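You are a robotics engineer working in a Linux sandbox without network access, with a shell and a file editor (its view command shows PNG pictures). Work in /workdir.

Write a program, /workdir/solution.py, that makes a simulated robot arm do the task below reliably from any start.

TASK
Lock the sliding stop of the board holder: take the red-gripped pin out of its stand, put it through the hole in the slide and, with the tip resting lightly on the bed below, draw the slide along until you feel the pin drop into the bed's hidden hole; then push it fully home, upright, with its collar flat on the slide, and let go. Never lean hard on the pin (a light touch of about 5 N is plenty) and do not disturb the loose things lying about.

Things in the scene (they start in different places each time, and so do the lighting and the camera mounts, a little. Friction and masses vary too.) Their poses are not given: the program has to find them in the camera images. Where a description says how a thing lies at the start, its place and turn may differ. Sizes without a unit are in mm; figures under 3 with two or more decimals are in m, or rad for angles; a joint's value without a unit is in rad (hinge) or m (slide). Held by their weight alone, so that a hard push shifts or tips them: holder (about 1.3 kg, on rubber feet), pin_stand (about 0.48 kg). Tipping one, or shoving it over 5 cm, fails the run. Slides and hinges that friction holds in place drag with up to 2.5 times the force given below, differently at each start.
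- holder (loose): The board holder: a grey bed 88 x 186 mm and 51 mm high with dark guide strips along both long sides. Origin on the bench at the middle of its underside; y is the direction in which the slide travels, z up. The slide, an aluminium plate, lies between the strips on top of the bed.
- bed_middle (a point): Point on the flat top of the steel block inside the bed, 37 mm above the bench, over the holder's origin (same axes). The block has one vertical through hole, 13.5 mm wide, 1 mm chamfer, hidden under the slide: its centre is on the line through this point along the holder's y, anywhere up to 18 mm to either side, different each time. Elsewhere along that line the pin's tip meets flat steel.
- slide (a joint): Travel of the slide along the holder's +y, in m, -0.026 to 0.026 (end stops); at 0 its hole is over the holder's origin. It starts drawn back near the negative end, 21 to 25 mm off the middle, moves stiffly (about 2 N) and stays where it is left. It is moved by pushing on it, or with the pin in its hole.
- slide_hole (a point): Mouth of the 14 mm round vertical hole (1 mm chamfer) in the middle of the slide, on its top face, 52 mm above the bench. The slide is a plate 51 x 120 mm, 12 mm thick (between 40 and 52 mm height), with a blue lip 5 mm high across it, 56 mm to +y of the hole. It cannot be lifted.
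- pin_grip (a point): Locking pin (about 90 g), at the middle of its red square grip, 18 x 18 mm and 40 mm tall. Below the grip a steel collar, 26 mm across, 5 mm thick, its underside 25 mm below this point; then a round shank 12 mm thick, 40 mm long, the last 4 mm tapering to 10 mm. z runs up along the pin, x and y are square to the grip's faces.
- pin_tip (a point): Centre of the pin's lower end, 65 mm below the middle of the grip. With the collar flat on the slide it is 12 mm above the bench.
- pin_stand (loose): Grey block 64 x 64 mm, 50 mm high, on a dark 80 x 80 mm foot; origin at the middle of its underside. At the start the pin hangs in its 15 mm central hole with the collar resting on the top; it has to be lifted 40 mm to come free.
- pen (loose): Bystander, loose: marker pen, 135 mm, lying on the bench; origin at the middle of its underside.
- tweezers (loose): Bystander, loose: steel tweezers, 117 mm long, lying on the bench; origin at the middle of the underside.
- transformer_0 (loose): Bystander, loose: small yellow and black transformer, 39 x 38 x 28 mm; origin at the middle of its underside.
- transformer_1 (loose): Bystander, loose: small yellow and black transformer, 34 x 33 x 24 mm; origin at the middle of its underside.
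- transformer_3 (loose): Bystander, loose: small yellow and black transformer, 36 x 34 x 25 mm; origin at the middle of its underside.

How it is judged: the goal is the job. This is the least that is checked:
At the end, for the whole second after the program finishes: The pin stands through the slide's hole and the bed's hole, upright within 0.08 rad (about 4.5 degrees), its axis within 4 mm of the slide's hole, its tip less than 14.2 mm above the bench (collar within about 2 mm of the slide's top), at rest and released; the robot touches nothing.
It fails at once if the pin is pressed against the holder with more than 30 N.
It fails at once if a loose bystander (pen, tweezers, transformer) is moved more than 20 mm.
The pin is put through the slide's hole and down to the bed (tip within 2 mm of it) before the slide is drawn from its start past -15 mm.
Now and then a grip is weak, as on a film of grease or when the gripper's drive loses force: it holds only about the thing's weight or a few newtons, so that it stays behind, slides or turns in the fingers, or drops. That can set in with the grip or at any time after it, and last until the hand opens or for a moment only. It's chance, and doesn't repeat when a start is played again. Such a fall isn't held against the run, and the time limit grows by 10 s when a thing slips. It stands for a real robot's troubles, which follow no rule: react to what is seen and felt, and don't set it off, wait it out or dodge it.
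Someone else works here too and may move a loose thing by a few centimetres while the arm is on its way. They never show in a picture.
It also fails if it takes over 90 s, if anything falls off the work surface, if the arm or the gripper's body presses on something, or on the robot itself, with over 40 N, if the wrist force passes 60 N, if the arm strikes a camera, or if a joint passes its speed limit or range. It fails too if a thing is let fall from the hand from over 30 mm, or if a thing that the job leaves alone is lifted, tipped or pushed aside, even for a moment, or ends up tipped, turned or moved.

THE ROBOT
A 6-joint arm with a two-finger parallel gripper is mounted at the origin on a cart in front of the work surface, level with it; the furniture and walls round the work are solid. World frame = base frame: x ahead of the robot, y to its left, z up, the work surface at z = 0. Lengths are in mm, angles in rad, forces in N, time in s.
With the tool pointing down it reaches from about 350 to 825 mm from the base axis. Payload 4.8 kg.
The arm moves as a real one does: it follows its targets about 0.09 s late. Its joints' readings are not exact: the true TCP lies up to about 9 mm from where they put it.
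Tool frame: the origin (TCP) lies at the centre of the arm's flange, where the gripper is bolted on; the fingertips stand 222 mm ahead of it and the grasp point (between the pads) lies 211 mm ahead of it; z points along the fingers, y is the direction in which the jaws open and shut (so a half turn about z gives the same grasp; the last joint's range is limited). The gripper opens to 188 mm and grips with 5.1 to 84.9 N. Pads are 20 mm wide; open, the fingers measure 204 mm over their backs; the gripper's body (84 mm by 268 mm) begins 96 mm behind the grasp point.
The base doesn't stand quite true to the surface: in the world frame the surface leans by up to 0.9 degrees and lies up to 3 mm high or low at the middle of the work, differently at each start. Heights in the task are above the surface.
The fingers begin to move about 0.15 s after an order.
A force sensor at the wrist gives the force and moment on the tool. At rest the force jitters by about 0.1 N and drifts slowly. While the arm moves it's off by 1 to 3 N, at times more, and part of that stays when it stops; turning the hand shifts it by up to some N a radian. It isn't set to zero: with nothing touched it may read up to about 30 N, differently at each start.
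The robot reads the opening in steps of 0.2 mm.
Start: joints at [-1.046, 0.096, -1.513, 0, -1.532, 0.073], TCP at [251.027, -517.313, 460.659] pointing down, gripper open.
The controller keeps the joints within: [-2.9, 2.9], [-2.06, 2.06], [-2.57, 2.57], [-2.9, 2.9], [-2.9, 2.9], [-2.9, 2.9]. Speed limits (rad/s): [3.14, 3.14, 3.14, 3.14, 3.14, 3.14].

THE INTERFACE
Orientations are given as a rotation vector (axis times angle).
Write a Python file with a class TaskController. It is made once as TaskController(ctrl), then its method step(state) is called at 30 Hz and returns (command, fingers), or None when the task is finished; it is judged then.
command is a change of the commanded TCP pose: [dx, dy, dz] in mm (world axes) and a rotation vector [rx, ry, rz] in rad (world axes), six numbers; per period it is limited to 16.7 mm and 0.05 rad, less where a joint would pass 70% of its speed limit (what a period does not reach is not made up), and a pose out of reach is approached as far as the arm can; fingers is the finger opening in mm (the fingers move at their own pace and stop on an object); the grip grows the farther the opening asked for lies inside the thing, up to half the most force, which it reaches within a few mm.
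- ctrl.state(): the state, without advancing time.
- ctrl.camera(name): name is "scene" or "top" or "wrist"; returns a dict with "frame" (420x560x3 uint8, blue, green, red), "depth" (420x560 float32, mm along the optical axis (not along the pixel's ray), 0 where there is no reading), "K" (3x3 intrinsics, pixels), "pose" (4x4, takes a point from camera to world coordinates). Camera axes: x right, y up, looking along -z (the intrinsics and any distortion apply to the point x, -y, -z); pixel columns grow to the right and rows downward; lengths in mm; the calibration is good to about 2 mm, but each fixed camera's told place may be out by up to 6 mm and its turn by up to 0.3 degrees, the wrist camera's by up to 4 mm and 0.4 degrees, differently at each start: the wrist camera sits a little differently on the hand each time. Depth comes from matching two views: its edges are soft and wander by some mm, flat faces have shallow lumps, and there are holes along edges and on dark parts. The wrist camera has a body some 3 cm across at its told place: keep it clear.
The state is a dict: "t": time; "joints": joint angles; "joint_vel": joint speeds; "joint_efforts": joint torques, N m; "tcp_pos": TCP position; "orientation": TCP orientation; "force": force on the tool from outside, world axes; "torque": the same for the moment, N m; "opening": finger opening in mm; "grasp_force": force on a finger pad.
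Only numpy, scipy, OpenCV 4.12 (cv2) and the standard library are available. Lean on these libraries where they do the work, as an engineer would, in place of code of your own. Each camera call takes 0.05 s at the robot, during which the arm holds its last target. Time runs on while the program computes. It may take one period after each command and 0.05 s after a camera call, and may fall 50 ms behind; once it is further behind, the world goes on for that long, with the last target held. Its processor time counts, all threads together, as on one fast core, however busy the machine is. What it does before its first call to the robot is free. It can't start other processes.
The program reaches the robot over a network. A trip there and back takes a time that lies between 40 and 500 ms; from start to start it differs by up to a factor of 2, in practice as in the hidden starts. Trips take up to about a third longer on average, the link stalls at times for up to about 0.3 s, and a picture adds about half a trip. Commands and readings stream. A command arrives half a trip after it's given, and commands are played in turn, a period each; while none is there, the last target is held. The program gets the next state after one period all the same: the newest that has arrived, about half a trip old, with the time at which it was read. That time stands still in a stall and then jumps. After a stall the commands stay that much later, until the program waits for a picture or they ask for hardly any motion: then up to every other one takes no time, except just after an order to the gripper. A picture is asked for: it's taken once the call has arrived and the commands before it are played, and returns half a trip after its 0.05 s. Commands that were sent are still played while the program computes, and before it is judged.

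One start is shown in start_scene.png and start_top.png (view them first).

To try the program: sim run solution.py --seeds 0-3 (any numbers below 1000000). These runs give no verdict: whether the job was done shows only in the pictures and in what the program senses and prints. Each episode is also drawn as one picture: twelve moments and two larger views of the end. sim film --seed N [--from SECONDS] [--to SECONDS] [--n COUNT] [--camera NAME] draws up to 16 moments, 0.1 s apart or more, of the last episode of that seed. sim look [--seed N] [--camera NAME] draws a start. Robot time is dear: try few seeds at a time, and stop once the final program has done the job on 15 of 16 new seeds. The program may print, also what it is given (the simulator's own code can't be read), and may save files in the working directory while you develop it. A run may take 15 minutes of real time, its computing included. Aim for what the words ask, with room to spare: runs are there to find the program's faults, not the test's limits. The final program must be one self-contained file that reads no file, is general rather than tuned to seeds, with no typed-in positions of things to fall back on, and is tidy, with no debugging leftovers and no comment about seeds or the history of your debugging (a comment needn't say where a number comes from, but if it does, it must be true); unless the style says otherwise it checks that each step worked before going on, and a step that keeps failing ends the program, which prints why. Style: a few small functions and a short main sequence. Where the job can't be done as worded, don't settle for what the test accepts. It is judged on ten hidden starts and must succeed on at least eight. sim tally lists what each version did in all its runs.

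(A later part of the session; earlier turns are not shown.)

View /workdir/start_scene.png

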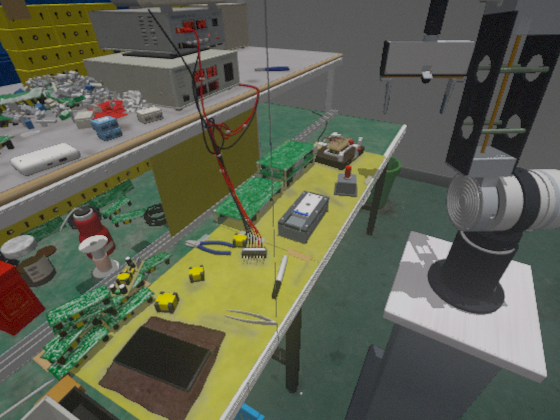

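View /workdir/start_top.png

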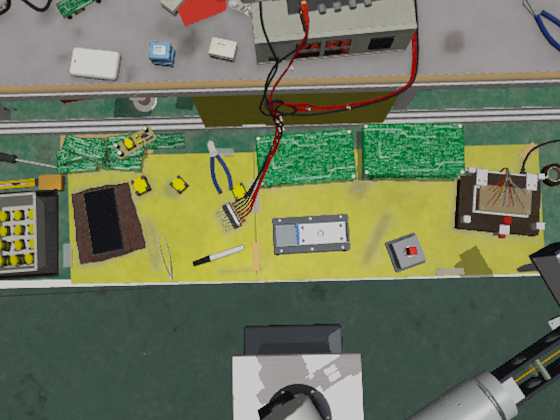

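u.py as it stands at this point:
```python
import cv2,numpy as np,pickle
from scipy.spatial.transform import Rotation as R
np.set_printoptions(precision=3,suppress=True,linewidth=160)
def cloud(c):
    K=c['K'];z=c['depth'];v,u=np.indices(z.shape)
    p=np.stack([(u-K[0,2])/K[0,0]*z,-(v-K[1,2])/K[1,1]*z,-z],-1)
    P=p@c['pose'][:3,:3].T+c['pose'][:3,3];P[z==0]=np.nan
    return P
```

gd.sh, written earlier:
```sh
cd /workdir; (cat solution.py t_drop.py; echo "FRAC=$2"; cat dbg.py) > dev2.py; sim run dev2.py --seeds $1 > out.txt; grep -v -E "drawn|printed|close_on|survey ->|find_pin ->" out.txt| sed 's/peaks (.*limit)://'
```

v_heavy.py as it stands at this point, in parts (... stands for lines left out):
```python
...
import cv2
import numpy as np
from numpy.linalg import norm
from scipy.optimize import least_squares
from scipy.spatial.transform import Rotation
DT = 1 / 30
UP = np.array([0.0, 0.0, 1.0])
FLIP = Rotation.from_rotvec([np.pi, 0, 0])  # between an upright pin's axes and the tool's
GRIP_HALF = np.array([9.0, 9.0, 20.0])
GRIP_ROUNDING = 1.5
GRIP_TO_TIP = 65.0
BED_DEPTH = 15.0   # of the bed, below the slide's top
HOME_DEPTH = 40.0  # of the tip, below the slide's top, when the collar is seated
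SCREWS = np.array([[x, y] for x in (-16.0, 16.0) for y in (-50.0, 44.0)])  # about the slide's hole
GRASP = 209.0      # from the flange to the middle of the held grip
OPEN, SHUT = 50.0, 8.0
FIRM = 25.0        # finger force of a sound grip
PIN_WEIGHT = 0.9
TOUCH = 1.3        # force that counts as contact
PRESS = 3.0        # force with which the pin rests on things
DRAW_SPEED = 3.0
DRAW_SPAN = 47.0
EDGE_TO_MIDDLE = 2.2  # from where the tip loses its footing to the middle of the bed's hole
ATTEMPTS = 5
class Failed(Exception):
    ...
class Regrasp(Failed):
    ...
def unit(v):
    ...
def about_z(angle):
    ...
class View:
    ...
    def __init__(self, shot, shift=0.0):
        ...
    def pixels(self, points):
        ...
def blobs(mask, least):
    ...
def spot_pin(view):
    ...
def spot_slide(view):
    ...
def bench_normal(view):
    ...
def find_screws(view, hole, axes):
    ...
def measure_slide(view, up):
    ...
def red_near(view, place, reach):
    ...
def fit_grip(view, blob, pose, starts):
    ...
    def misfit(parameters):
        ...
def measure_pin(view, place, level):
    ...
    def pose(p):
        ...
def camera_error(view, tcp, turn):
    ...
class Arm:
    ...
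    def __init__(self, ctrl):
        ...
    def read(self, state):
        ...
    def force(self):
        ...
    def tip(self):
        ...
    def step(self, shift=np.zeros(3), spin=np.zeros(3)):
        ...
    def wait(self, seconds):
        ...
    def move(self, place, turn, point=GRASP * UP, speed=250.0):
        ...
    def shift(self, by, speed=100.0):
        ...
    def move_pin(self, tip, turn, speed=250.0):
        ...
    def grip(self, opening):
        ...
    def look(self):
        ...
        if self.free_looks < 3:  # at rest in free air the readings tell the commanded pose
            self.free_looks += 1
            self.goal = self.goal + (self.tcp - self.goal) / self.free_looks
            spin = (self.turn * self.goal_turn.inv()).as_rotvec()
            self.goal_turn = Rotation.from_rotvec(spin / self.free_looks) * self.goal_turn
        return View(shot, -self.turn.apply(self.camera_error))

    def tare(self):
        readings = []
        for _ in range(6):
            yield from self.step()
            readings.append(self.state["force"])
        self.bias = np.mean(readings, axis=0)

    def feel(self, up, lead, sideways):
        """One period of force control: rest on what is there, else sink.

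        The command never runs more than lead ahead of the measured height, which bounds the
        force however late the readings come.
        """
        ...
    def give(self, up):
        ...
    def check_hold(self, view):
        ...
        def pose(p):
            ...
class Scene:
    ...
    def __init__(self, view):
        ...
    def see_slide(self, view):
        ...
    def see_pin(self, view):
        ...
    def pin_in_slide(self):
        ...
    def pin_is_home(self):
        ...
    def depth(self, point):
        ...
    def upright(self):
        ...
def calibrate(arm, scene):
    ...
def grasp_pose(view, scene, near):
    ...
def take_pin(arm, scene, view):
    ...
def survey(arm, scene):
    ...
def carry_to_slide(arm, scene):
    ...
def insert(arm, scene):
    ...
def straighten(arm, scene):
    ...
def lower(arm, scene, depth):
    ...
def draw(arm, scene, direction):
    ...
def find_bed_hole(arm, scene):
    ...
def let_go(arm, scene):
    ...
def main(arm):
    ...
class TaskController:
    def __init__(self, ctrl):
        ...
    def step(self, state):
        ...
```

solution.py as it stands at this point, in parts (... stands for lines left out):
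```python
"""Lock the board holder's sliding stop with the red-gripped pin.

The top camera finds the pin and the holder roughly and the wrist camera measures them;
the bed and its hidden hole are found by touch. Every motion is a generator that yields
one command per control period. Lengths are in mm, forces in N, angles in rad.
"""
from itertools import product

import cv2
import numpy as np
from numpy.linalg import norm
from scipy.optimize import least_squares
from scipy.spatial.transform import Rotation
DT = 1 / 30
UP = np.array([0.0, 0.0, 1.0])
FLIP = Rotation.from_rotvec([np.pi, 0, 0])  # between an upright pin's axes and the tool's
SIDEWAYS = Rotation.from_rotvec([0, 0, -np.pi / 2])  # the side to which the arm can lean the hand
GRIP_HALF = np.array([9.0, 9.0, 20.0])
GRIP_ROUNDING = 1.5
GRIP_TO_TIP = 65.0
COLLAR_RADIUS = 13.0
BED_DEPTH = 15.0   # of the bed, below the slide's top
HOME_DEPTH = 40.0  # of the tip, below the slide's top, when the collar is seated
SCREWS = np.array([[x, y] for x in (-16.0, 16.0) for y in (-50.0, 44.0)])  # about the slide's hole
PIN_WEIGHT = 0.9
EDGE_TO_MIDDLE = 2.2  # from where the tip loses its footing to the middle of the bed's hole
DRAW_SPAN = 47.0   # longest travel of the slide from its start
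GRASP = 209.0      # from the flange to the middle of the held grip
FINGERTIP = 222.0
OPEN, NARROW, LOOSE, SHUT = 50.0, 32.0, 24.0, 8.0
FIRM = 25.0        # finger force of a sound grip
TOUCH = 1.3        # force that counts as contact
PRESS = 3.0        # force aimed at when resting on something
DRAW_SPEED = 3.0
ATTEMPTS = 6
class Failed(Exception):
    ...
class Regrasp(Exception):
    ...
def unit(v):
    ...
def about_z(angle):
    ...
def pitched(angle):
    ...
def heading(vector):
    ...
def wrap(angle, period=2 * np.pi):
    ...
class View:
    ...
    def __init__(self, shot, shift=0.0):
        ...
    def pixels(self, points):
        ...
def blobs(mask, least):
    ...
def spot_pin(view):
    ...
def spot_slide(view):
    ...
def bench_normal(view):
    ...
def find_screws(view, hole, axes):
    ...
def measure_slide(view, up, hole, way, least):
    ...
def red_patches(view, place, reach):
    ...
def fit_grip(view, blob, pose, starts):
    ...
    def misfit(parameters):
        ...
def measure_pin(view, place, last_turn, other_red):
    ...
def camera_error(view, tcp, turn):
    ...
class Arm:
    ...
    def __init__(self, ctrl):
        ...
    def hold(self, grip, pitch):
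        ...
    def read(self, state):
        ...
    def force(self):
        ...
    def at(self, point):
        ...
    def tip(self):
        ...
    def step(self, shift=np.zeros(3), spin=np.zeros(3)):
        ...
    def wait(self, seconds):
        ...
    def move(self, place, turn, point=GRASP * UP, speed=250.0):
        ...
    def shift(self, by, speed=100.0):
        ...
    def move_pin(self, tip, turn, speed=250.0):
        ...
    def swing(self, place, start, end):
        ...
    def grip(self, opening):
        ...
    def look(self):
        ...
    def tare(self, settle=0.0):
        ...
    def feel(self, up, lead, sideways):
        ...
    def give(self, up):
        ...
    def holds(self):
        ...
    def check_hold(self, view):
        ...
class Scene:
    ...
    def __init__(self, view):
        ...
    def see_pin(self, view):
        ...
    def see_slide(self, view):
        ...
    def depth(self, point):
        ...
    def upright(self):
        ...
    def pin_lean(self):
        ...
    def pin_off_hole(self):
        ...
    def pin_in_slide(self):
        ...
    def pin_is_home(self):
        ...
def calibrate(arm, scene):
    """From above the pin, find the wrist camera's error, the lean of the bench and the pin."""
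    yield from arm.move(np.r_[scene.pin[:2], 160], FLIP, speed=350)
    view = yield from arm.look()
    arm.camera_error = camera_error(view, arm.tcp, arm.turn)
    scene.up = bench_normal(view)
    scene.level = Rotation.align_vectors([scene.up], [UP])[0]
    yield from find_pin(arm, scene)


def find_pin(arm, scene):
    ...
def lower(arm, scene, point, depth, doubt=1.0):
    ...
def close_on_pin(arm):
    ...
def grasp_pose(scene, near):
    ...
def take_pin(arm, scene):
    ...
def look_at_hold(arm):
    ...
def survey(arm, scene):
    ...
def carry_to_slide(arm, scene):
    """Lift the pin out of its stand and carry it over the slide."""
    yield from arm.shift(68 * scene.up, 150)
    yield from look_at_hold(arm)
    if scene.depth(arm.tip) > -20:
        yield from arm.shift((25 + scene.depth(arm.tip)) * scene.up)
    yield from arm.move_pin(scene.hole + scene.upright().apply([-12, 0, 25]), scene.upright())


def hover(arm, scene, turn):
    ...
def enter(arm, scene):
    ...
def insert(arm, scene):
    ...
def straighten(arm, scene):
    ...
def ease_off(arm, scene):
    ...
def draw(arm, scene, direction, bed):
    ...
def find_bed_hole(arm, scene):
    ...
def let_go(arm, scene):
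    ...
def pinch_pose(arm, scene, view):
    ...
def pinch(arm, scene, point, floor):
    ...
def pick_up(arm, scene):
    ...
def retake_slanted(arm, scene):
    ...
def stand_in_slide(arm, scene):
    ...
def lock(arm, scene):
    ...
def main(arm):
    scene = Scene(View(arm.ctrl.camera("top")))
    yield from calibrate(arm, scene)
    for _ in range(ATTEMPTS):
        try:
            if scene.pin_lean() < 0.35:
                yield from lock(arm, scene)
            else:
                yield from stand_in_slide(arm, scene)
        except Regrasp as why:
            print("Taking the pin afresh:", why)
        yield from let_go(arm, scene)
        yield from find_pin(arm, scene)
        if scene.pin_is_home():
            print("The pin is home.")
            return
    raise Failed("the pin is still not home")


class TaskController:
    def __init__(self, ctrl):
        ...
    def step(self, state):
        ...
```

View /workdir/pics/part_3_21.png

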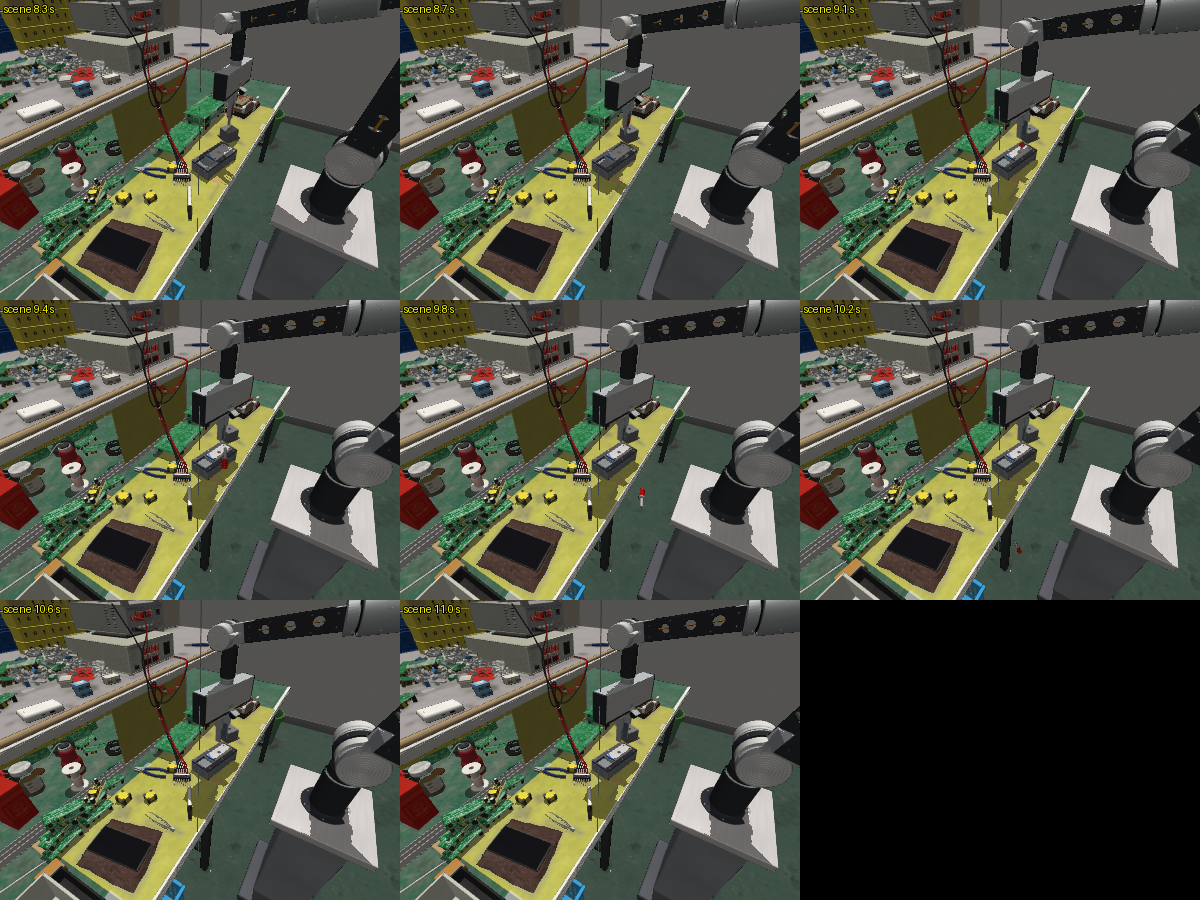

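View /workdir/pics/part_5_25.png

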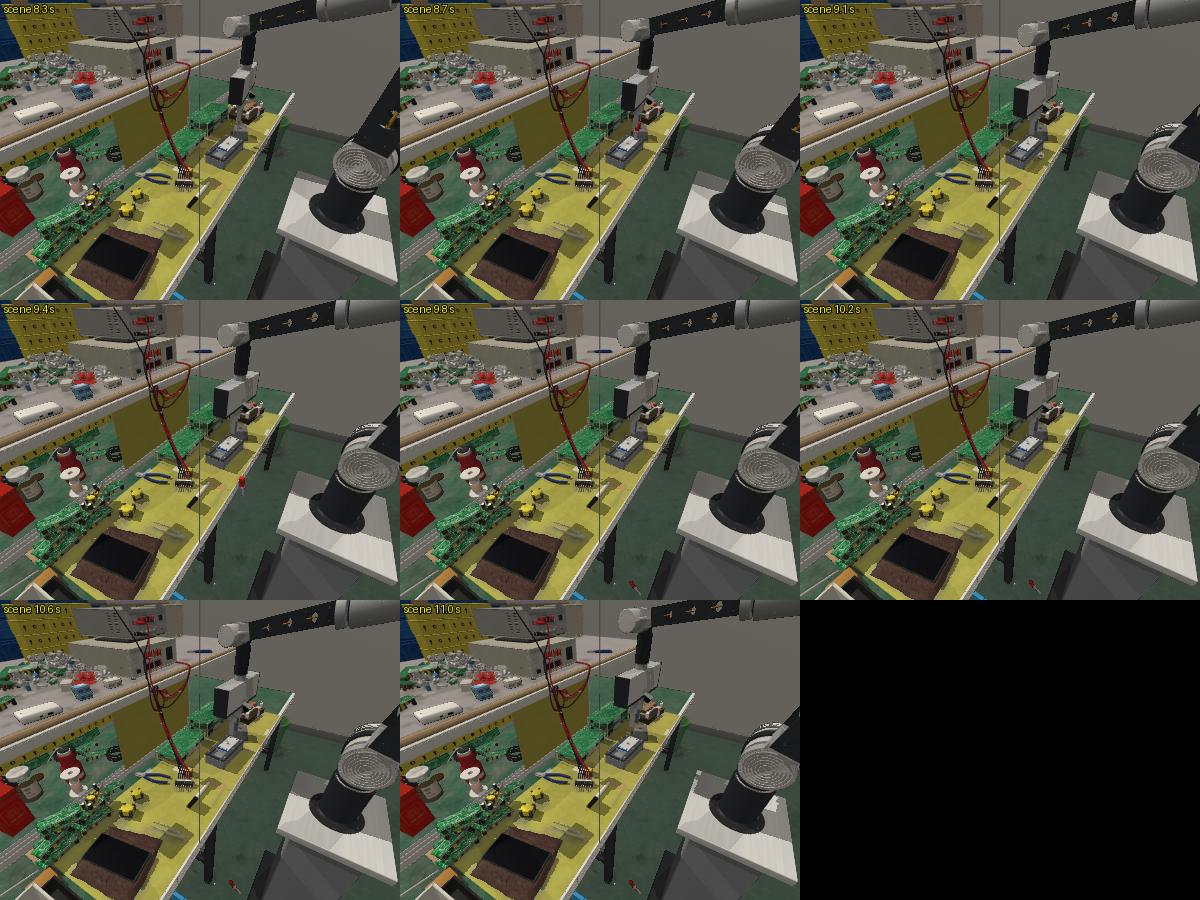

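```bash
cd /workdir; python3 - <<'E'
s=open('solution.py').read()
def rep(a,b):
    global s
    assert a in s,a
    s=s.replace(a,b)
rep('''    """From above the pin, find the wrist camera's error, the lean of the bench and the pin."""
    yield from arm.move(np.r_[scene.pin[:2], 160], FLIP, speed=350)''','''    """From above the work, find the wrist camera's error, the lean of the bench, the slide and the pin."""
    yield from arm.move(np.r_[(0.6 * scene.pin + 0.4 * scene.hole)[:2], 165], FLIP, speed=350)''')
rep('''[UP])[0]
    yield from find_pin''','''[UP])[0]
    with suppress(Failed):  # the slide is measured again when the pin is over it
        scene.hole, scene.slide = measure_slide(view, scene.up, *spot_slide(view), 3)
    yield from find_pin''')
rep("scene.hole + scene.upright().apply([-12, 0, 25]), scene.upright())","scene.hole + 25 * scene.up, scene.upright())")
rep("from itertools","from contextlib import suppress\nfrom itertools")
open('solution.py','w').write(s)
E
cat solution.py; awk 'length>115' solution.py
```

```text
"""Lock the board holder's sliding stop with the red-gripped pin.

The top camera finds the pin and the holder roughly and the wrist camera measures them;
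the bed and its hidden hole are found by touch. Every motion is a generator that yields
one command per control period. Lengths are in mm, forces in N, angles in rad.
"""
from contextlib import suppress
from itertools import product

import cv2
import numpy as np
from numpy.linalg import norm
from scipy.optimize import least_squares
from scipy.spatial.transform import Rotation

DT = 1 / 30
UP = np.array([0.0, 0.0, 1.0])
FLIP = Rotation.from_rotvec([np.pi, 0, 0])  # between an upright pin's axes and the tool's
SIDEWAYS = Rotation.from_rotvec([0, 0, -np.pi / 2])  # the side to which the arm can lean the hand

GRIP_HALF = np.array([9.0, 9.0, 20.0])
GRIP_ROUNDING = 1.5
GRIP_TO_TIP = 65.0
COLLAR_RADIUS = 13.0
BED_DEPTH = 15.0   # of the bed, below the slide's top
HOME_DEPTH = 40.0  # of the tip, below the slide's top, when the collar is seated
SCREWS = np.array([[x, y] for x in (-16.0, 16.0) for y in (-50.0, 44.0)])  # about the slide's hole
PIN_WEIGHT = 0.9
EDGE_TO_MIDDLE = 2.2  # from where the tip loses its footing to the middle of the bed's hole
DRAW_SPAN = 47.0   # longest travel of the slide from its start

GRASP = 209.0      # from the flange to the middle of the held grip
FINGERTIP = 222.0
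OPEN, NARROW, LOOSE, SHUT = 50.0, 32.0, 24.0, 8.0
FIRM = 25.0        # finger force of a sound grip
TOUCH = 1.3        # force that counts as contact
PRESS = 3.0        # force aimed at when resting on something
DRAW_SPEED = 3.0
ATTEMPTS = 6


class Failed(Exception):
    """A step did not work; unless it is tried again, this ends the program."""


class Regrasp(Exception):
    """The pin has slipped or stuck, and it is safe to open the hand and take it afresh."""


def unit(v):
    return v / norm(v)


def about_z(angle):
    return Rotation.from_rotvec(angle * UP)


def pitched(angle):
    """Turn, in tool axes, of a pin that is pitched between the jaws; 0 is along the fingers."""
    return Rotation.from_rotvec([0, angle, 0]) * FLIP


def heading(vector):
    return np.arctan2(vector[1], vector[0])


def wrap(angle, period=2 * np.pi):
    return (angle + period / 2) % period - period / 2


# ---------------------------------------------------------------- seeing

class View:
    """A picture, with the world point of every pixel (NaN where there is no depth)."""

    def __init__(self, shot, shift=0.0):
        self.K, self.axes, self.eye = shot["K"], shot["pose"][:3, :3], shot["pose"][:3, 3] + shift
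        self.hue, self.sat, self.val = cv2.split(cv2.cvtColor(shot["frame"], cv2.COLOR_BGR2HSV))
        self.red = ((self.hue < 11) | (self.hue > 170)) & (self.sat > 90) & (self.val > 30)
        self.valid = shot["depth"] > 0
        (fx, _, cx), (_, fy, cy) = self.K[:2]
        v, u = np.indices(self.valid.shape)
        rays = np.dstack([(u - cx) / fx, (cy - v) / fy, -np.ones(u.shape)]) @ self.axes.T
        self.xyz = self.eye + rays * np.where(self.valid, shot["depth"], np.nan)[..., None]
        self.z = self.xyz[..., 2]

    def pixels(self, points):
        p = (points - self.eye) @ self.axes * [1, -1, -1] @ self.K.T
        return p[..., :2] / p[..., 2:]


def blobs(mask, least):
    joined = cv2.morphologyEx(mask.astype(np.uint8), cv2.MORPH_CLOSE, np.ones((5, 5)))
    count, labels, stats, _ = cv2.connectedComponentsWithStats(joined)
    return [mask & (labels == i) for i in range(1, count) if stats[i, cv2.CC_STAT_AREA] >= least]


def spot_pin(view):
    """Rough place of the pin: the red patch with the stand's grey top all round it."""
    stand = (view.sat < 50) & (abs(view.z - 55) < 25)
    best, place = 0.5, None
    for blob in blobs(view.red & (abs(view.z - 85) < 35), 12):
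        centre = np.median(view.xyz[blob], axis=0)
        ring = abs(norm(view.xyz[..., :2] - centre[:2], axis=-1) - 25) < 6
        if stand[ring].mean() > best:
            best, place = stand[ring].mean(), centre
    if place is None:
        raise Failed("the pin is not seen in its stand")
    return place


def spot_slide(view):
    """Rough place of the slide's hole and its direction of travel, from the blue lip."""
    blue = (abs(view.hue - 110.0) < 10) & (view.sat > 80) & (view.val > 60) & (abs(view.z - 55) < 22)
    plate = (view.sat < 60) & (abs(view.z - 52) < 16)
    best, found = 0.6, None
    for blob in blobs(blue, 10):
        points = view.xyz[blob][:, :2]
        lip = points.mean(axis=0)
        _, spread, axes = np.linalg.svd(points - lip, full_matrices=False)
        if not 7 < spread[0] / np.sqrt(len(points)) < 20:
            continue
        for way in (axes[1], -axes[1]):
            local = (view.xyz[..., :2] - lip) @ np.array([axes[0], way]).T
            patch = (abs(local[..., 0]) < 20) & (abs(local[..., 1] + 60) < 50) & (view.z < 80)
            if patch.any() and plate[patch].mean() > best:
                best = plate[patch].mean()
                found = np.r_[lip - 56 * way, np.median(view.z[patch])], np.r_[way, 0]
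    if found is None:
        raise Failed("the slide's blue lip is not seen")
    return found


def bench_normal(view):
    """Normal of the yellow mat on the bench."""
    mat = (abs(view.hue - 29.0) < 6) & (view.sat > 60) & (abs(view.z) < 20)
    keep = points = view.xyz[mat][::11]
    if len(points) < 200:
        raise Failed("the bench is not seen")
    for tolerance in (6, 3, 3):
        centre = keep.mean(axis=0)
        normal = np.linalg.svd(keep - centre, full_matrices=False)[2][2]
        keep = points[abs((points - centre) @ normal) < tolerance]
    return normal * np.sign(normal[2])


def find_screws(view, hole, axes):
    """Pairs (expected, seen) of the slide's dark screws, as complex numbers in its plane."""
    grid = np.dstack(np.meshgrid(np.arange(-35, 35, 0.5), np.arange(-70, 70, 0.5)))
    where = view.pixels(hole + grid @ axes[:2]).astype(np.float32)
    flat = np.log(cv2.remap(view.val.astype(np.float32), where, None, cv2.INTER_LINEAR) + 10)
    dark = cv2.morphologyEx(flat, cv2.MORPH_BLACKHAT, cv2.getStructuringElement(cv2.MORPH_ELLIPSE, (19, 19)))
    disc = cv2.circle(np.zeros((21, 21), np.float32), (10, 10), 6, 1.0, -1)
    match = cv2.matchTemplate(np.pad(dark, 10), disc, cv2.TM_CCOEFF_NORMED)
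    pairs = []
    for screw in SCREWS:
        near = np.where(norm(grid - screw, axis=-1) < 8, match, 0)
        if near.max() > 0.6:
            pairs.append([screw, grid[near > 0.85 * near.max()].mean(axis=0)])
    return np.reshape(pairs, (-1, 2, 2)) @ [1, 1j]


def measure_slide(view, up, hole, way, least):
    """Mouth of the slide's hole and the slide's turn, refined from at least so many of its screws."""
    across = unit(np.cross(way, up))
    axes = np.array([across, np.cross(up, across), up])
    local = (view.xyz - hole) @ axes.T
    top = local[(abs(local) < [20, 45, 6]).all(axis=-1), 2]
    if len(top) < 300:
        raise Failed("the slide is not seen")
    hole = hole + up * np.median(top)
    pairs = find_screws(view, hole, axes)
    while len(pairs) >= least:
        model, seen = pairs.T
        yaw = np.angle(np.vdot(model - model.mean(), seen - seen.mean()))
        shifts = seen - np.exp(1j * yaw) * model
        shift = shifts.mean()
        if abs(shifts - shift).max() < 1.0:
            return hole + [shift.real, shift.imag] @ axes[:2], Rotation.from_matrix(axes.T) * about_z(yaw)
        pairs = np.delete(pairs, abs(shifts - shift).argmax(), axis=0)
    raise Failed("the slide's screws are not seen")


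def red_patches(view, place, reach):
    """The red patches within reach of place, nearest first."""
    found = [b for b in blobs(view.red & ~(norm(view.xyz - place, axis=-1) > reach), 60)
             if (b & view.valid).sum() > 40]
    return sorted(found, key=lambda b: norm(np.nanmedian(view.xyz[b], axis=0) - place))


def fit_grip(view, blob, pose, starts):
    """Fit the grip's box, placed by pose(parameters), to a red patch's outline and depth.

    Returns the parameters, or None if the patch has not the shape of the grip.
    """
    angles = np.linspace(0, 2 * np.pi, 32, endpoint=False)
    sides = np.array([np.cos(angles), np.sin(angles)])
    outline = (np.argwhere(blob)[:, ::-1] @ sides).max(axis=0)
    inner = (cv2.erode(blob.astype(np.uint8), np.ones((5, 5))) > 0) & view.valid
    points = view.xyz[inner if inner.sum() > 30 else blob & view.valid]
    points = points[::1 + len(points) // 150]
    scale = view.K[0, 0] / norm(points.mean(axis=0) - view.eye)
    core = GRIP_HALF - GRIP_ROUNDING
    corners = core * (2 * np.indices((2, 2, 2)).reshape(3, -1).T - 1)

    def misfit(parameters):
        centre, turn = pose(parameters)
        edge = ((view.pixels(centre + turn.apply(corners)) @ sides).max(axis=0) - outline) / scale
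        out = abs(turn.apply(points - centre, inverse=True)) - core
        face = norm(np.maximum(out, 0), axis=1) + np.minimum(out.max(axis=1), 0)
        return np.r_[edge - np.clip(edge.mean(), -2.5, 0.0), 0.4 * (face - GRIP_ROUNDING)]

    fits = [least_squares(misfit, start, loss="soft_l1", f_scale=0.5, x_scale="jac", max_nfev=25, ftol=1e-4)
            for start in starts]
    fit = min(fits, key=lambda f: f.cost)
    return fit.x if norm(fit.fun[:len(angles)]) / np.sqrt(len(angles)) < 2.2 else None


def measure_pin(view, place, last_turn, other_red):
    """Middle of the grip and turn of the free pin, standing or lying, looked for from place outward."""
    for blob in red_patches(view, place, 350):
        points = view.xyz[blob & view.valid]
        if (norm(other_red - np.median(points, axis=0), axis=1) < 28).any():
            continue
        top = np.median(points[points[:, 2] > np.percentile(points[:, 2], 80) - 3], axis=0)
        along = np.linalg.svd(points[:, :2] - points[:, :2].mean(axis=0), full_matrices=False)[2][0]
        lying = Rotation.align_vectors([np.r_[along, 0]], [UP])[0]
        starts = [np.r_[top - 20 * UP, yaw * UP] for yaw in (-0.5, 0.0, 0.5)]
        starts += [np.r_[top - 9 * UP, (lying * about_z(roll)).as_rotvec()] for roll in (-0.5, 0.0, 0.5)]
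        starts += [np.r_[np.median(points, axis=0) - 12 * UP, last_turn.as_rotvec()]]
        p = fit_grip(view, blob, lambda p: (p[:3], Rotation.from_rotvec(p[3:])), starts)
        if p is not None:
            turn = Rotation.from_rotvec(p[3:])
            local = turn.apply(view.xyz[view.valid] - p[:3], inverse=True)
            on_axis = local[(norm(local[:, :2], axis=1) < 8) & (abs(abs(local[:, 2]) - 45) < 18), 2]
            shank_above = np.sign(on_axis).sum() > 20
            return p[:3], turn * FLIP if shank_above else turn
    raise Failed("the pin is not seen")


def camera_error(view, tcp, turn):
    """How far off the fingers appear, in tool axes: the wrist camera's mounting error."""
    local = turn.apply(view.xyz[view.valid] - tcp, inverse=True)
    local = local[(abs(local - [0, 0, 187]) < [20, 70, 17]).all(axis=1)]
    face = np.percentile(local[:, 0], 75)
    y = local[local[:, 0] > face - 2.5, 1]
    return np.array([face - 10, (y[y > 0].mean() + y[y < 0].mean()) / 2, 0])


# ---------------------------------------------------------------- moving

class Arm:
    """The commanded pose, the newest readings, and where the pin sits in the hand."""

    def __init__(self, ctrl):
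        self.ctrl = ctrl
        self.read(ctrl.state())
        self.goal, self.goal_turn = self.tcp, self.turn
        self.fingers = OPEN
        self.camera_error, self.bias = np.zeros(3), np.zeros(3)
        self.free_looks = 0
        self.hold(GRASP * UP, 0.0)

    def hold(self, grip, pitch):
        """Note where the middle of the pin's grip is, in tool axes, and how it is pitched."""
        self.held_grip, self.held_pitch = np.array(grip), pitch
        self.held_tip = grip - pitched(pitch).apply(GRIP_TO_TIP * UP)

    def read(self, state):
        self.state, self.tcp = state, np.array(state["tcp_pos"])
        self.turn = Rotation.from_rotvec(state["orientation"])

    @property
    def force(self):
        return self.state["force"] - self.bias

    def at(self, point):
        """Where a point given in tool axes is."""
        return self.tcp + self.turn.apply(point)

    @property
    def tip(self):
        return self.at(self.held_tip)

    def step(self, shift=np.zeros(3), spin=np.zeros(3)):
        self.goal = self.goal + shift
        self.goal_turn = Rotation.from_rotvec(spin) * self.goal_turn
        yield np.r_[shift, spin]

    def wait(self, seconds):
        for _ in range(round(seconds / DT)):
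            yield from self.step()

    def move(self, place, turn, point=GRASP * UP, speed=250.0):
        """Bring a point of the hand to place, in a straight line, and the hand to turn."""
        start, start_turn = self.goal + self.goal_turn.apply(point), self.goal_turn
        spin = (turn * start_turn.inv()).as_rotvec()
        seconds = max(1.5 * norm(place - start) / speed, 1.2 * norm(spin), 0.2 + 0.05 * norm(place - start) ** 0.5)
        for u in np.linspace(0, 1, round(seconds / DT) + 1)[1:]:
            u = u * u * (3 - 2 * u)
            now = Rotation.from_rotvec(u * spin) * start_turn
            flange = start + u * (place - start) - now.apply(point)
            yield from self.step(flange - self.goal, (now * self.goal_turn.inv()).as_rotvec())

    def shift(self, by, speed=100.0):
        yield from self.move(self.goal + by, self.goal_turn, np.zeros(3), speed)

    def move_pin(self, tip, turn, speed=250.0):
        yield from self.move(tip, turn * pitched(self.held_pitch).inv(), self.held_tip, speed)

    def swing(self, place, start, end):
        """Move the downward hand to place while it yaws from start to end, however far that is."""
        halfway = (place + self.goal + self.goal_turn.apply(GRASP * UP)) / 2
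        yield from self.move(halfway, about_z((start + end) / 2) * FLIP)
        yield from self.move(place, about_z(end) * FLIP)

    def grip(self, opening):
        """Order the fingers and wait until they have arrived or are squeezing something."""
        self.fingers = opening
        for _ in range(round(2.0 / DT)):
            yield from self.step()
            if abs(self.state["opening"] - opening) < 2 or opening == SHUT and self.state["grasp_force"] > FIRM:
                return

    def look(self):
        """Come to rest and take a wrist picture."""
        yield from self.wait(0.4)
        shot = self.ctrl.camera("wrist")
        self.read(self.ctrl.state())
        if self.free_looks < 3:  # at rest in free air the readings tell the commanded pose
            self.free_looks += 1
            self.goal = self.goal + (self.tcp - self.goal) / self.free_looks
            spin = (self.turn * self.goal_turn.inv()).as_rotvec()
            self.goal_turn = Rotation.from_rotvec(spin / self.free_looks) * self.goal_turn
        return View(shot, -self.turn.apply(self.camera_error))

    def tare(self, settle=0.0):
        yield from self.wait(settle)
< truncated lines 339-405 >
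...'s travel, where they hold it best."""
        return self.slide if self.slide.apply([0, 1, 0])[1] > 0 else self.slide * about_z(np.pi)

    def pin_lean(self):
        return np.arccos(np.clip(self.pin_turn.apply(UP) @ self.up, -1, 1))

    def pin_off_hole(self):
        return norm(np.cross(self.pin - self.hole, self.up))

    def pin_in_slide(self):
        return self.pin_off_hole() < 15 and self.depth(self.pin) + GRIP_TO_TIP > 5

    def pin_is_home(self):
        short = HOME_DEPTH - self.depth(self.pin) - GRIP_TO_TIP
        return abs(short) < 1.5 and self.pin_off_hole() < 3.5 and self.pin_lean() < 0.08


def calibrate(arm, scene):
    """From above the work, find the wrist camera's error, the lean of the bench, the slide and the pin."""
    yield from arm.move(np.r_[(0.6 * scene.pin + 0.4 * scene.hole)[:2], 165], FLIP, speed=350)
    view = yield from arm.look()
    arm.camera_error = camera_error(view, arm.tcp, arm.turn)
    scene.up = bench_normal(view)
    scene.level = Rotation.align_vectors([scene.up], [UP])[0]
    with suppress(Failed):  # the slide is measured again when the pin is over it
        scene.hole, scene.slide = measure_slide(view, scene.up, *spot_slide(view), 3)
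    yield from find_pin(arm, scene)


def find_pin(arm, scene):
    """Look for the free pin from here, then from higher up; and at the slide, if the pin is on it."""
    vantages = [(scene.pin + scene.hole) / 2, scene.pin, scene.hole]
    while True:
        view = yield from arm.look()
        try:
            scene.see_pin(view)
            if scene.pin_off_hole() < 60 and scene.pin_lean() < 0.35:
                scene.see_slide(view)
            return
        except Failed:
            if not vantages:
                raise
        yield from arm.move(np.r_[vantages.pop(0)[:2] - [40, 0], 190], FLIP)


def lower(arm, scene, point, depth, doubt=1.0):
    """Lower a point of the hand until it rests, as expected at depth, or is well past; return its depth."""
    reached, still, resting = scene.depth(arm.at(point)), 0.0, 0.0
    for _ in range(round(20 / DT)):
        now = scene.depth(arm.at(point))
        if now > reached + 0.3:
            reached, still, resting = now, 0.0, 0.0
        still += DT
        resting = resting + DT if arm.force @ scene.up > TOUCH else 0.0
        if resting > (0.3 if abs(now - depth) < doubt + 0.5 else 2.0) or now > depth + doubt + 3:
            return now
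        creep = 0.45 * doubt + 0.6 * max(0, still - 0.8)  # grows until sticking joints break free
        yield from arm.feel(scene.up, min(max(depth - now - doubt, creep), 2.5), arm.give(scene.up))
    raise Failed("the hand does not come to rest")


def close_on_pin(arm):
    yield from arm.grip(SHUT)
    if arm.state["grasp_force"] < FIRM or not arm.holds():
        raise Regrasp("the fingers do not hold the pin firmly")


def grasp_pose(scene, near):
    """Place and yaw for taking the standing pin: square to it, closest to the yaw near, jaws about its tip."""
    yaw = near + wrap(heading(scene.pin_turn.apply([1, 0, 0])) - near, np.pi / 2)
    jaws = (scene.level * about_z(yaw)).apply([0, 1, 0])
    lean = scene.pin_turn.apply(UP) @ jaws
    return scene.pin - jaws * GRIP_TO_TIP * lean * (abs(lean) > 0.06), yaw


def take_pin(arm, scene):
    """Grasp the standing pin, looking again on the way down in case it has been moved."""
    place, yaw = grasp_pose(scene, 0.0)
    for height, tolerance in ((42, 5.0), (0, 1.5)):
        for _ in range(4):
            aimed = place
            yield from arm.move(place + height * scene.up, scene.level * about_z(yaw) * FLIP, speed=150)
            scene.see_pin((yield from arm.look()))
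            place, yaw = grasp_pose(scene, yaw)
            if norm(place - aimed) < tolerance:
                break
            if norm(place - aimed) > 10 and not height:
                raise Regrasp("the pin has been moved")
        else:
            raise Regrasp("the pin does not keep still")
    yield from arm.tare()
    arm.bias = arm.bias - PIN_WEIGHT * UP
    arm.hold(GRASP * UP, 0.0)
    yield from close_on_pin(arm)


def look_at_hold(arm):
    """Measure the pin in the hand, with a second look if need be; return how far it has slipped."""
    try:
        return arm.check_hold((yield from arm.look()))
    except Failed:
        return arm.check_hold((yield from arm.look()))


def survey(arm, scene):
    """Measure the held pin and the slide, backing off for a wider view if need be."""
    for last in (False, False, True):
        view = yield from arm.look()
        try:
            arm.check_hold(view)
            scene.see_slide(view)
            return
        except Failed:
            if last:
                raise
        yield from arm.shift(40 * scene.up + arm.turn.apply([-15, 0, 0]))


def carry_to_slide(arm, scene):
    """Lift the pin out of its stand and carry it over the slide."""
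    yield from arm.shift(68 * scene.up, 150)
    yield from look_at_hold(arm)
    if scene.depth(arm.tip) > -20:
        yield from arm.shift((25 + scene.depth(arm.tip)) * scene.up)
    yield from arm.move_pin(scene.hole + 25 * scene.up, scene.upright())


def hover(arm, scene, turn):
    """Bring the tip to just over the slide's hole; return how far it was from there."""
    place = scene.hole + 5 * scene.up
    miss = norm(place - arm.tip)
    if miss > 8:
        yield from arm.move_pin(place + 8 * scene.up, turn, 150)
    yield from arm.move_pin(place, turn, 60)
    return miss


def enter(arm, scene):
    """Lower the hovering pin to the bed (True), or lift it off again if it is stopped short."""
    yield from arm.tare(0.5)
    if (yield from lower(arm, scene, arm.held_tip, BED_DEPTH)) > BED_DEPTH - 3:
        return True
    yield from arm.shift((10 + scene.depth(arm.tip)) * scene.up)
    return False


def insert(arm, scene):
    """Line the pin up with the slide's hole until a fresh look agrees, and put it through."""
    for _ in range(7):
        yield from survey(arm, scene)
        miss = yield from hover(arm, scene, scene.upright())
        if miss < 3 and (yield from enter(arm, scene)):
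            return
    raise Failed("the pin does not go into the slide's hole")


def straighten(arm, scene):
    """Set a pin that was taken afresh in the slide's hole upright again, tip on the bed."""
    yield from look_at_hold(arm)
    yield from arm.move_pin(scene.hole - (scene.depth(arm.tip) - 1.5) * scene.up, scene.upright(), 30)
    yield from arm.wait(0.5)
    yield from lower(arm, scene, arm.held_tip, BED_DEPTH)


def ease_off(arm, scene):
    """Just unload the tip. That takes up the shoulder's friction, which would else bear on it in drawing."""
    bed = scene.depth(arm.tip)
    yield from arm.shift(1.2 * scene.up)
    for _ in range(round(2 / DT)):
        if scene.depth(arm.tip) < bed - 0.25:
            return
        yield from arm.step()


def draw(arm, scene, direction, bed):
    """Draw the slide, tip resting on the bed, until the tip gives way (True) or the travel ends (False)."""
    across, way, up = scene.slide.apply(np.diag([1, direction, 1]))
    footing, touched = arm.tip, 1.0 if arm.force @ up > TOUCH else 2.0
    for t in np.arange(0, 25, DT):
        if arm.state["grasp_force"] < FIRM:
            raise Regrasp("the grip has gone slack")
        depth, travel = scene.depth(arm.tip), direction * (arm.tip - scene.draw_start) @ way
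        sunk = depth > bed + 0.6
        if arm.force @ up > TOUCH and not sunk:
            bed += 0.01 * (depth - bed)
            footing, touched = arm.tip, max(t, 1.0)
        ended = (travel > DRAW_SPAN if direction > 0 else travel < 0) or arm.force @ way < -10
        if ended or sunk or t > touched + 0.5:
            aim = arm.tip if ended else footing + EDGE_TO_MIDDLE * way
            shift = aim - arm.goal - arm.goal_turn.apply(arm.held_tip)
            yield from arm.step(shift - up * (shift @ up))
            return not ended
        speed = DRAW_SPEED * min(1, 0.4 + t / 2)
        yield from arm.feel(up, 0.45, speed * way + across * (arm.give(up) @ across))
    raise Regrasp("the slide does not move")


def find_bed_hole(arm, scene):
    """Draw the slide along, and back if need be, until the pin has dropped into the bed."""
    if scene.draw_start is None:
        scene.draw_start = arm.tip
    direction = 1
    for stretch in range(25):
        if scene.depth(arm.tip) > BED_DEPTH + 2.5:
            if (yield from look_at_hold(arm)) > 3:
                raise Regrasp("the pin has slid in the fingers")
            if scene.depth(arm.tip) > BED_DEPTH + 2.5:
                return
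        bed = scene.depth(arm.tip)
        if stretch == 0:
            yield from ease_off(arm, scene)
        if not (yield from draw(arm, scene, direction, bed)):
            direction = -direction
        yield from lower(arm, scene, arm.held_tip, BED_DEPTH)
    raise Failed("the bed's hole is not found")


def let_go(arm, scene):
    """Open the hand and back off to where the pin can be seen."""
    if arm.holds():
        scene.pin = arm.at(arm.held_grip)
    yield from arm.grip(NARROW)
    yield from arm.shift(55 * scene.up)
    arm.fingers = OPEN
    place = arm.goal + arm.goal_turn.apply(GRASP * UP)
    yaw = arm.state["joints"][0] - arm.state["joints"][5]
    if abs(arm.held_pitch) > 0.35:
        yield from arm.swing(np.r_[place[:2], max(place[2], 150)], yaw, 0.0)


# ---------------------------------------------------------------- a pin that has fallen over

def pinch_pose(arm, scene, view):
    """Place and yaw from which the fingers reach down either side of the lying grip most freely."""
    axis, base = scene.pin_turn.apply(UP), heading(scene.pin)
    square = base + wrap(heading(axis) - base)
    points = view.xyz[(abs(view.z - scene.pin[2] - 40) < 35) & ~view.red]
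    points = points[norm(points[:, :2] - scene.pin[:2], axis=1) < 45]
    options = []
    for along, aside, skew in product((0, -4, 6), (0, -3, 3), (0, -0.25, 0.25)):
        yaw = np.clip(square + skew, base - 2.65, base + 2.85)
        place = scene.pin + about_z(square).apply([along, aside, 0])
        local = abs(about_z(-yaw).apply(points - place))
        blocking = (local[:, 0] < 12) & (abs(local[:, 1] - NARROW / 2 - 5) < 7)
        options.append((blocking.sum() + abs(along) + abs(aside) + 40 * abs(skew), place, yaw, blocking.sum()))
    _, place, yaw, blocked = min(options, key=lambda option: option[0])
    return place, yaw, 65 if blocked > 15 else 12


def pinch(arm, scene, point, floor):
    """Lower a point of the open fingers onto what the pin lies on, back off a little and close."""
    yield from arm.tare(0.6)
    if (yield from lower(arm, scene, point, floor, doubt=3.5)) < floor - 12:
        raise Regrasp("there is no room for the fingers beside the pin")
    yield from arm.shift(3.5 * scene.up)
    yield from close_on_pin(arm)


def pick_up(arm, scene):
    """Take the lying pin from above, its grip's end toward the camera, and bring it over the slide."""
    if scene.pin_lean() > 2.6:
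        raise Failed("the pin stands on its head")
    arm.fingers, yaw = NARROW, arm.state["joints"][0] - arm.state["joints"][5]
    for _ in range(3):
        seen = scene.pin
        view = yield from arm.look()
        scene.see_pin(view)
        start, (place, yaw, height) = yaw, pinch_pose(arm, scene, view)
        above = np.r_[place[:2], max(place[2] + 100, 125)]
        if norm(scene.pin - seen) < 4 and norm(above - arm.at(GRASP * UP)) < 15 and abs(yaw - start) < 0.6:
            break
        yield from arm.swing(above, start, yaw)
    turn = scene.level * about_z(yaw) * FLIP
    yield from arm.move(place + 70 * scene.up, turn, FINGERTIP * UP)
    yield from arm.move(place + height * scene.up, turn, FINGERTIP * UP, 100)
    arm.hold((FINGERTIP - 8) * UP, -scene.pin_lean())
    yield from pinch(arm, scene, FINGERTIP * UP, scene.depth(scene.pin) + 11)
    yield from arm.shift((60 + scene.depth(scene.pin)) * scene.up, 150)
    yield from arm.swing(scene.hole + scene.upright().apply([0, 65, 80]), yaw,
                         heading(scene.upright().apply([0, -1, 0])))


def retake_slanted(arm, scene):
    """Lay the pinched pin on the slide, swing the loosened fingers round it and close them again."""
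    yield from survey(arm, scene)
    lying = scene.upright() * SIDEWAYS * FLIP * pitched(-np.pi / 2)
    rest = scene.hole + scene.upright().apply([0, -36, COLLAR_RADIUS])
    for height in (25, 7):
        yield from arm.move(rest + height * scene.up, lying * pitched(arm.held_pitch).inv(), arm.held_grip)
    yield from arm.tare(0.5)
    yield from lower(arm, scene, arm.held_grip, -COLLAR_RADIUS, doubt=2.0)
    yield from arm.grip(LOOSE)
    arm.hold([2, 0, FINGERTIP - 6], -np.pi / 4)
    yield from arm.shift(8 * scene.up)
    yield from arm.move(rest + 6 * scene.up, lying * pitched(arm.held_pitch).inv(), arm.held_grip)
    yield from pinch(arm, scene, [10, 0, FINGERTIP], 0)
    yield from arm.shift(25 * scene.up)


def stand_in_slide(arm, scene):
    """Stand the fallen pin in the slide's hole with a leaning hand, which sees it only from one side."""
    yield from pick_up(arm, scene)
    if arm.held_pitch < -0.9:
        yield from retake_slanted(arm, scene)
    for _ in range(3):
        yield from arm.move_pin(scene.hole + scene.upright().apply([0, 105, 25]), scene.upright() * SIDEWAYS)
        yield from survey(arm, scene)
        yield from hover(arm, scene, scene.upright() * SIDEWAYS)
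        if (yield from enter(arm, scene)):
            return
    raise Failed("the pin cannot be stood in the slide's hole")


# ---------------------------------------------------------------- the main sequence

def lock(arm, scene):
    yield from take_pin(arm, scene)
    if scene.pin_in_slide():
        yield from straighten(arm, scene)
    else:
        yield from carry_to_slide(arm, scene)
        yield from insert(arm, scene)
    yield from find_bed_hole(arm, scene)
    yield from lower(arm, scene, arm.held_tip, HOME_DEPTH)


def main(arm):
    scene = Scene(View(arm.ctrl.camera("top")))
    yield from calibrate(arm, scene)
    for _ in range(ATTEMPTS):
        try:
            if scene.pin_lean() < 0.35:
                yield from lock(arm, scene)
            else:
                yield from stand_in_slide(arm, scene)
        except Regrasp as why:
            print("Taking the pin afresh:", why)
        yield from let_go(arm, scene)
        yield from find_pin(arm, scene)
        if scene.pin_is_home():
            print("The pin is home.")
            return
    raise Failed("the pin is still not home")


class TaskController:
    def __init__(self, ctrl):
        self.arm = Arm(ctrl)
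        self.job = main(self.arm)

    def step(self, state):
        self.arm.read(state)
        try:
            return next(self.job), self.arm.fingers
        except StopIteration:
            return None
        except Failed as why:
            print("Giving up:", why)
            return None
```

```bash
cd /workdir; python3 - <<'E'
s=open('solution.py').read()
def rep(a,b):
    global s
    assert a in s,a
    s=s.replace(a,b)
rep('''    def tare(self, settle=0.0):
        yield from self.wait(settle)
''','''    def tare(self):
        """Wait for the arm to arrive, then take the force it reads as zero."""
        for _ in range(round(1.2 / DT)):
            if norm(self.tcp - self.goal) < 1.5:
                break
            yield from self.step()
        yield from self.wait(0.4)
''')
s=s.replace("tare(0.5)","tare()").replace("tare(0.6)","tare()")
rep('''        seconds = max(1.5 * norm(place - start) / speed, 1.2 * norm(spin), 0.2 + 0.05 * norm(place - start) ** 0.5)
''','''        length = norm(place - start)
        seconds = max(1.5 * length / speed, 1.3 * norm(spin), 0.2 + 0.05 * length ** 0.5)
''')
rep("yield from arm.grip(NARROW)","yield from arm.grip(max(arm.fingers, NARROW))")
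rep('''    @property
    def force(self):''','''    @property
    def yaw(self):
        """Yaw of the downward hand, counted through the last joint's range."""
        return self.state["joints"][0] - self.state["joints"][5]

    @property
    def force(self):''')
rep('''    place = arm.goal + arm.goal_turn.apply(GRASP * UP)
    yaw = arm.state["joints"][0] - arm.state["joints"][5]
    if abs(arm.held_pitch) > 0.35:
        yield from arm.swing(np.r_[place[:2], max(place[2], 150)], yaw, 0.0)''','''    if abs(arm.held_pitch) > 0.35:
        place = arm.goal + arm.goal_turn.apply(GRASP * UP)
        yield from arm.swing(np.r_[place[:2], max(place[2], 150)], arm.yaw, 0.0)''')
rep('NARROW, arm.state["joints"][0] - arm.state["joints"][5]','NARROW, arm.yaw')
rep('''    footing, touched = arm.tip, 1.0 if arm.force @ up > TOUCH else 2.0
''','''    footing, overdue = arm.tip, 2.5  # where the tip last bore on the bed, and by when it must again
''')
rep("footing, touched = arm.tip, max(t, 1.0)","footing, overdue = arm.tip, max(t, 1.0) + 0.5")
rep("t > touched + 0.5","t > overdue")
rep('''    return place, yaw, 65 if blocked > 15 else 12''','''    return place, yaw, 65 if blocked > 15 else 12''')
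rep('''    """Place and yaw from which the fingers reach down either side of the lying grip most freely."""''','''    """Place and yaw that leave the fingers most room beside the lying grip, and the height to feel down from."""''')
open('solution.py','w').write(s)
E
python3 - <<'E'
from u import *
import solution as S,glob
seen=set()
for f in sorted(glob.glob('logs/*')):
    c=pickle.load(open(f,'rb'))[1][0][1];k=round(c['pose'][0,3],2)
    if k in seen: continue
    seen.add(k);v=S.View(c);p=S.spot_pin(v);h,w=S.spot_slide(v)
    near=S.norm(v.xyz[...,:2]-(h+56*w)[:2],axis=-1)<30
    blue=(abs(v.hue-110.)<10)&(v.sat>80)&(v.val>60)&(abs(v.z-55)<22)&near
    ring=abs(S.norm(v.xyz[...,:2]-p[:2],axis=-1)-25)<6;st=(v.sat<50)&(abs(v.z-55)<25)
    rd=v.red&(S.norm(v.xyz[...,:2]-p[:2],axis=-1)<25)
    loc=(v.xyz[...,:2]-h[:2])@np.array([[w[1],-w[0]],w[:2]]).T;pt=(abs(loc[...,0])<20)&(abs(loc[...,1]+4)<50)
    print(blue.sum(),[int(b.sum()) for b in S.blobs(blue,1)],np.median(v.sat[blue]),np.median(v.val[blue]),np.median(v.hue[blue]),'plate',((v.sat<60)&(abs(v.z-52)<16))[pt].mean().round(2),h[2].round(),'| red',rd.sum(),p[2].round(),st[ring].mean().round(2),v.sat[ring].mean().round())
E
bash gd.sh 21,26 0.12 | grep -v -E "  pin|hold|take_pin|calibrate|FAILED the pin is not in|lock ->|pinch ->|enter ->|straighten ->|ease_off|find_bed"
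```

```text
44 [44] 182.0 188.5 108.0 plate 1.0 53.0 | red 89 81.0 0.99 7.0
45 [45] 177.0 202.0 106.0 plate 1.0 48.0 | red 78 75.0 0.93 8.0
40 [40] 164.0 194.0 107.0 plate 1.0 52.0 | red 57 75.0 0.92 6.0
50 [50] 151.5 202.5 108.0 plate 0.91 41.0 | red 66 75.0 0.97 14.0
37 [37] 147.0 185.0 108.0 plate 0.94 63.0 | red 52 92.0 1.0 7.0
45 [45] 200.0 191.0 107.0 plate 1.0 52.0 | red 70 81.0 0.99 10.0
49 [49] 187.0 200.0 107.0 plate 1.0 49.0 | red 89 78.0 0.99 14.0
34 [34] 154.0 203.0 107.0 plate 1.0 53.0 | red 68 79.0 1.0 12.0
42 [42] 176.5 208.5 107.0 plate 1.0 48.0 | red 53 73.0 0.88 10.0
37 [37] 165.0 201.0 107.0 plate 1.0 48.0 | red 61 72.0 0.96 3.0
46 [46] 183.0 201.0 107.0 plate 1.0 57.0 | red 68 83.0 1.0 2.0
38 [38] 145.0 205.5 105.0 plate 0.97 46.0 | red 63 68.0 0.88 8.0
44 [44] 200.0 209.0 107.0 plate 0.99 60.0 | red 58 78.0 0.99 9.0
33 [33] 160.0 169.0 107.0 plate 1.0 52.0 | red 68 74.0 0.96 29.0
39 [39] 189.0 185.0 107.0 plate 0.96 43.0 | red 55 73.0 0.95 9.0
40 [40] 199.5 189.5 106.0 plate 0.99 44.0 | red 60 70.0 0.98 8.0
47 [47] 169.0 206.0 106.0 plate 1.0 50.0 | red 61 78.0 0.98 9.0
37 [37] 159.0 188.0 108.0 plate 1.0 57.0 | red 58 82.0 0.93 4.0
31 [31] 106.0 109.0 109.0 plate 1.0 58.0 | red 54 82.0 0.97 7.0
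40 [40] 163.5 177.5 108.0 plate 0.89 42.0 | red 79 71.0 0.92 17.0
41 [41] 188.0 181.0 107.0 plate 1.0 56.0 | red 68 76.0 0.98 22.0
41 [41] 147.0 189.0 107.0 plate 1.0 51.0 | red 59 88.0 1.0 7.0
seed 21: stopped at 90.00 s: out of time (90.0 s, 1.82 s of it while the program computed)
   {'wrist_N': 7.82, 'joint_speed': 0.48}
    TEST DROP
    [7.7-10.6] carry_to_slide ->  [ 0.68 -0.19  0.58]
    Taking the pin afresh: the pin is not in the hand
    [11.2-12.6] let_go ->  [0.57 0.39 1.28]
    [19.1-24.3] lower -> 2.76 [-0.14  0.54  5.12]
    [18.4-24.3] pinch FAILED there is no room for the fingers beside the pin
    [13.2-24.3] pick_up FAILED there is no room for the fingers beside the pin
    [13.2-24.3] stand_in_slide FAILED there is no room for the fingers beside the pin
    Taking the pin afresh: there is no room for the fingers beside the pin
    [24.3-27.6] let_go ->  [-0.06  1.52 -0.37]
    [33.8-45.6] lower -> 52.71 [-0.3   0.22  7.88]
    [28.2-52.1] pick_up ->  [ 2.3   0.68 -1.11]
    [54.8-56.6] lower -> -12.8 [-0.46  0.19  3.52]
    [59.3-61.9] lower -> 2.82 [-1.07 -0.56  5.62]
    [52.1-63.0] retake_slanted ->  [-0.16 -0.57 -1.16]
    [68.1-71.5] lower -> 14.87 [-0.18  0.24  2.67]
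    [28.2-71.5] stand_in_slide ->  [-0.18  0.24  2.67]
    [71.5-75.6] let_go ->  [-1.19  2.43  0.62]
    [81.3-83.6] lower -> 15.01 [-0.06  0.28  3.08]
    log /workdir/logs/2200961.pkl camerr [ 0.97 -0.42  0.  ]
    draw Fz mean/max 1.2 4.2 Fy -1.7 3.0 touch 0.45
seed 26: ran (81.63 s, 1.68 s of it while the program computed)
   {'wrist_N': 6.53, 'joint_speed': 0.53}
    TEST DROP
    [7.5-10.4] carry_to_slide ->  [ 0.22 -0.51  0.8 ]
    Taking the pin afresh: the pin is not in the hand
    [11.0-12.3] let_go ->  [-0.25  0.05  0.68]
    [18.0-21.5] lower -> 53.48 [-0.19  0.94  6.5 ]
    [13.1-26.0] pick_up ->  [-0.17 -0.31 -0.55]
    [28.6-30.6] lower -> -12.98 [-0.1   0.07  2.2 ]
    [33.2-35.9] lower -> 2.78 [-0.62 -0.93  5.32]
    [26.0-37.1] retake_slanted ->  [ 0.05  0.36 -1.01]
    [42.1-45.9] lower -> 14.79 [-0.34  0.71  1.96]
    [13.1-45.9] stand_in_slide ->  [-0.34  0.71  1.96]
    [45.9-49.6] let_go ->  [-0.72  1.88 -0.3 ]
    [55.4-58.3] lower -> 15.03 [-1.4  -0.14  1.64]
    [59.9-62.5] draw -> 1.0 [-0.24 -2.9   0.56]
    [62.5-63.2] lower -> 15.1 [0.39 0.76 2.79]
    [63.2-65.2] draw -> 1.0 [-0.04 -0.29  0.64]
    [65.2-66.1] lower -> 15.12 [ 0.28 -0.22  2.8 ]
    [66.1-68.3] draw -> 1.0 [-0.39 -2.89  0.88]
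    [68.3-73.5] lower -> 19.03 [ 2.8  -2.43  1.35]
    [74.1-78.2] lower -> 39.93 [-0.52  0.93  1.93]
    [78.2-79.4] let_go ->  [0.41 0.09 1.27]
    The pin is home.
    log /workdir/logs/2200905.pkl camerr [-3.39 -2.08  0.  ]
    draw Fz mean/max 1.5 3.8 Fy -0.7 3.3 touch 0.46
2 run
```

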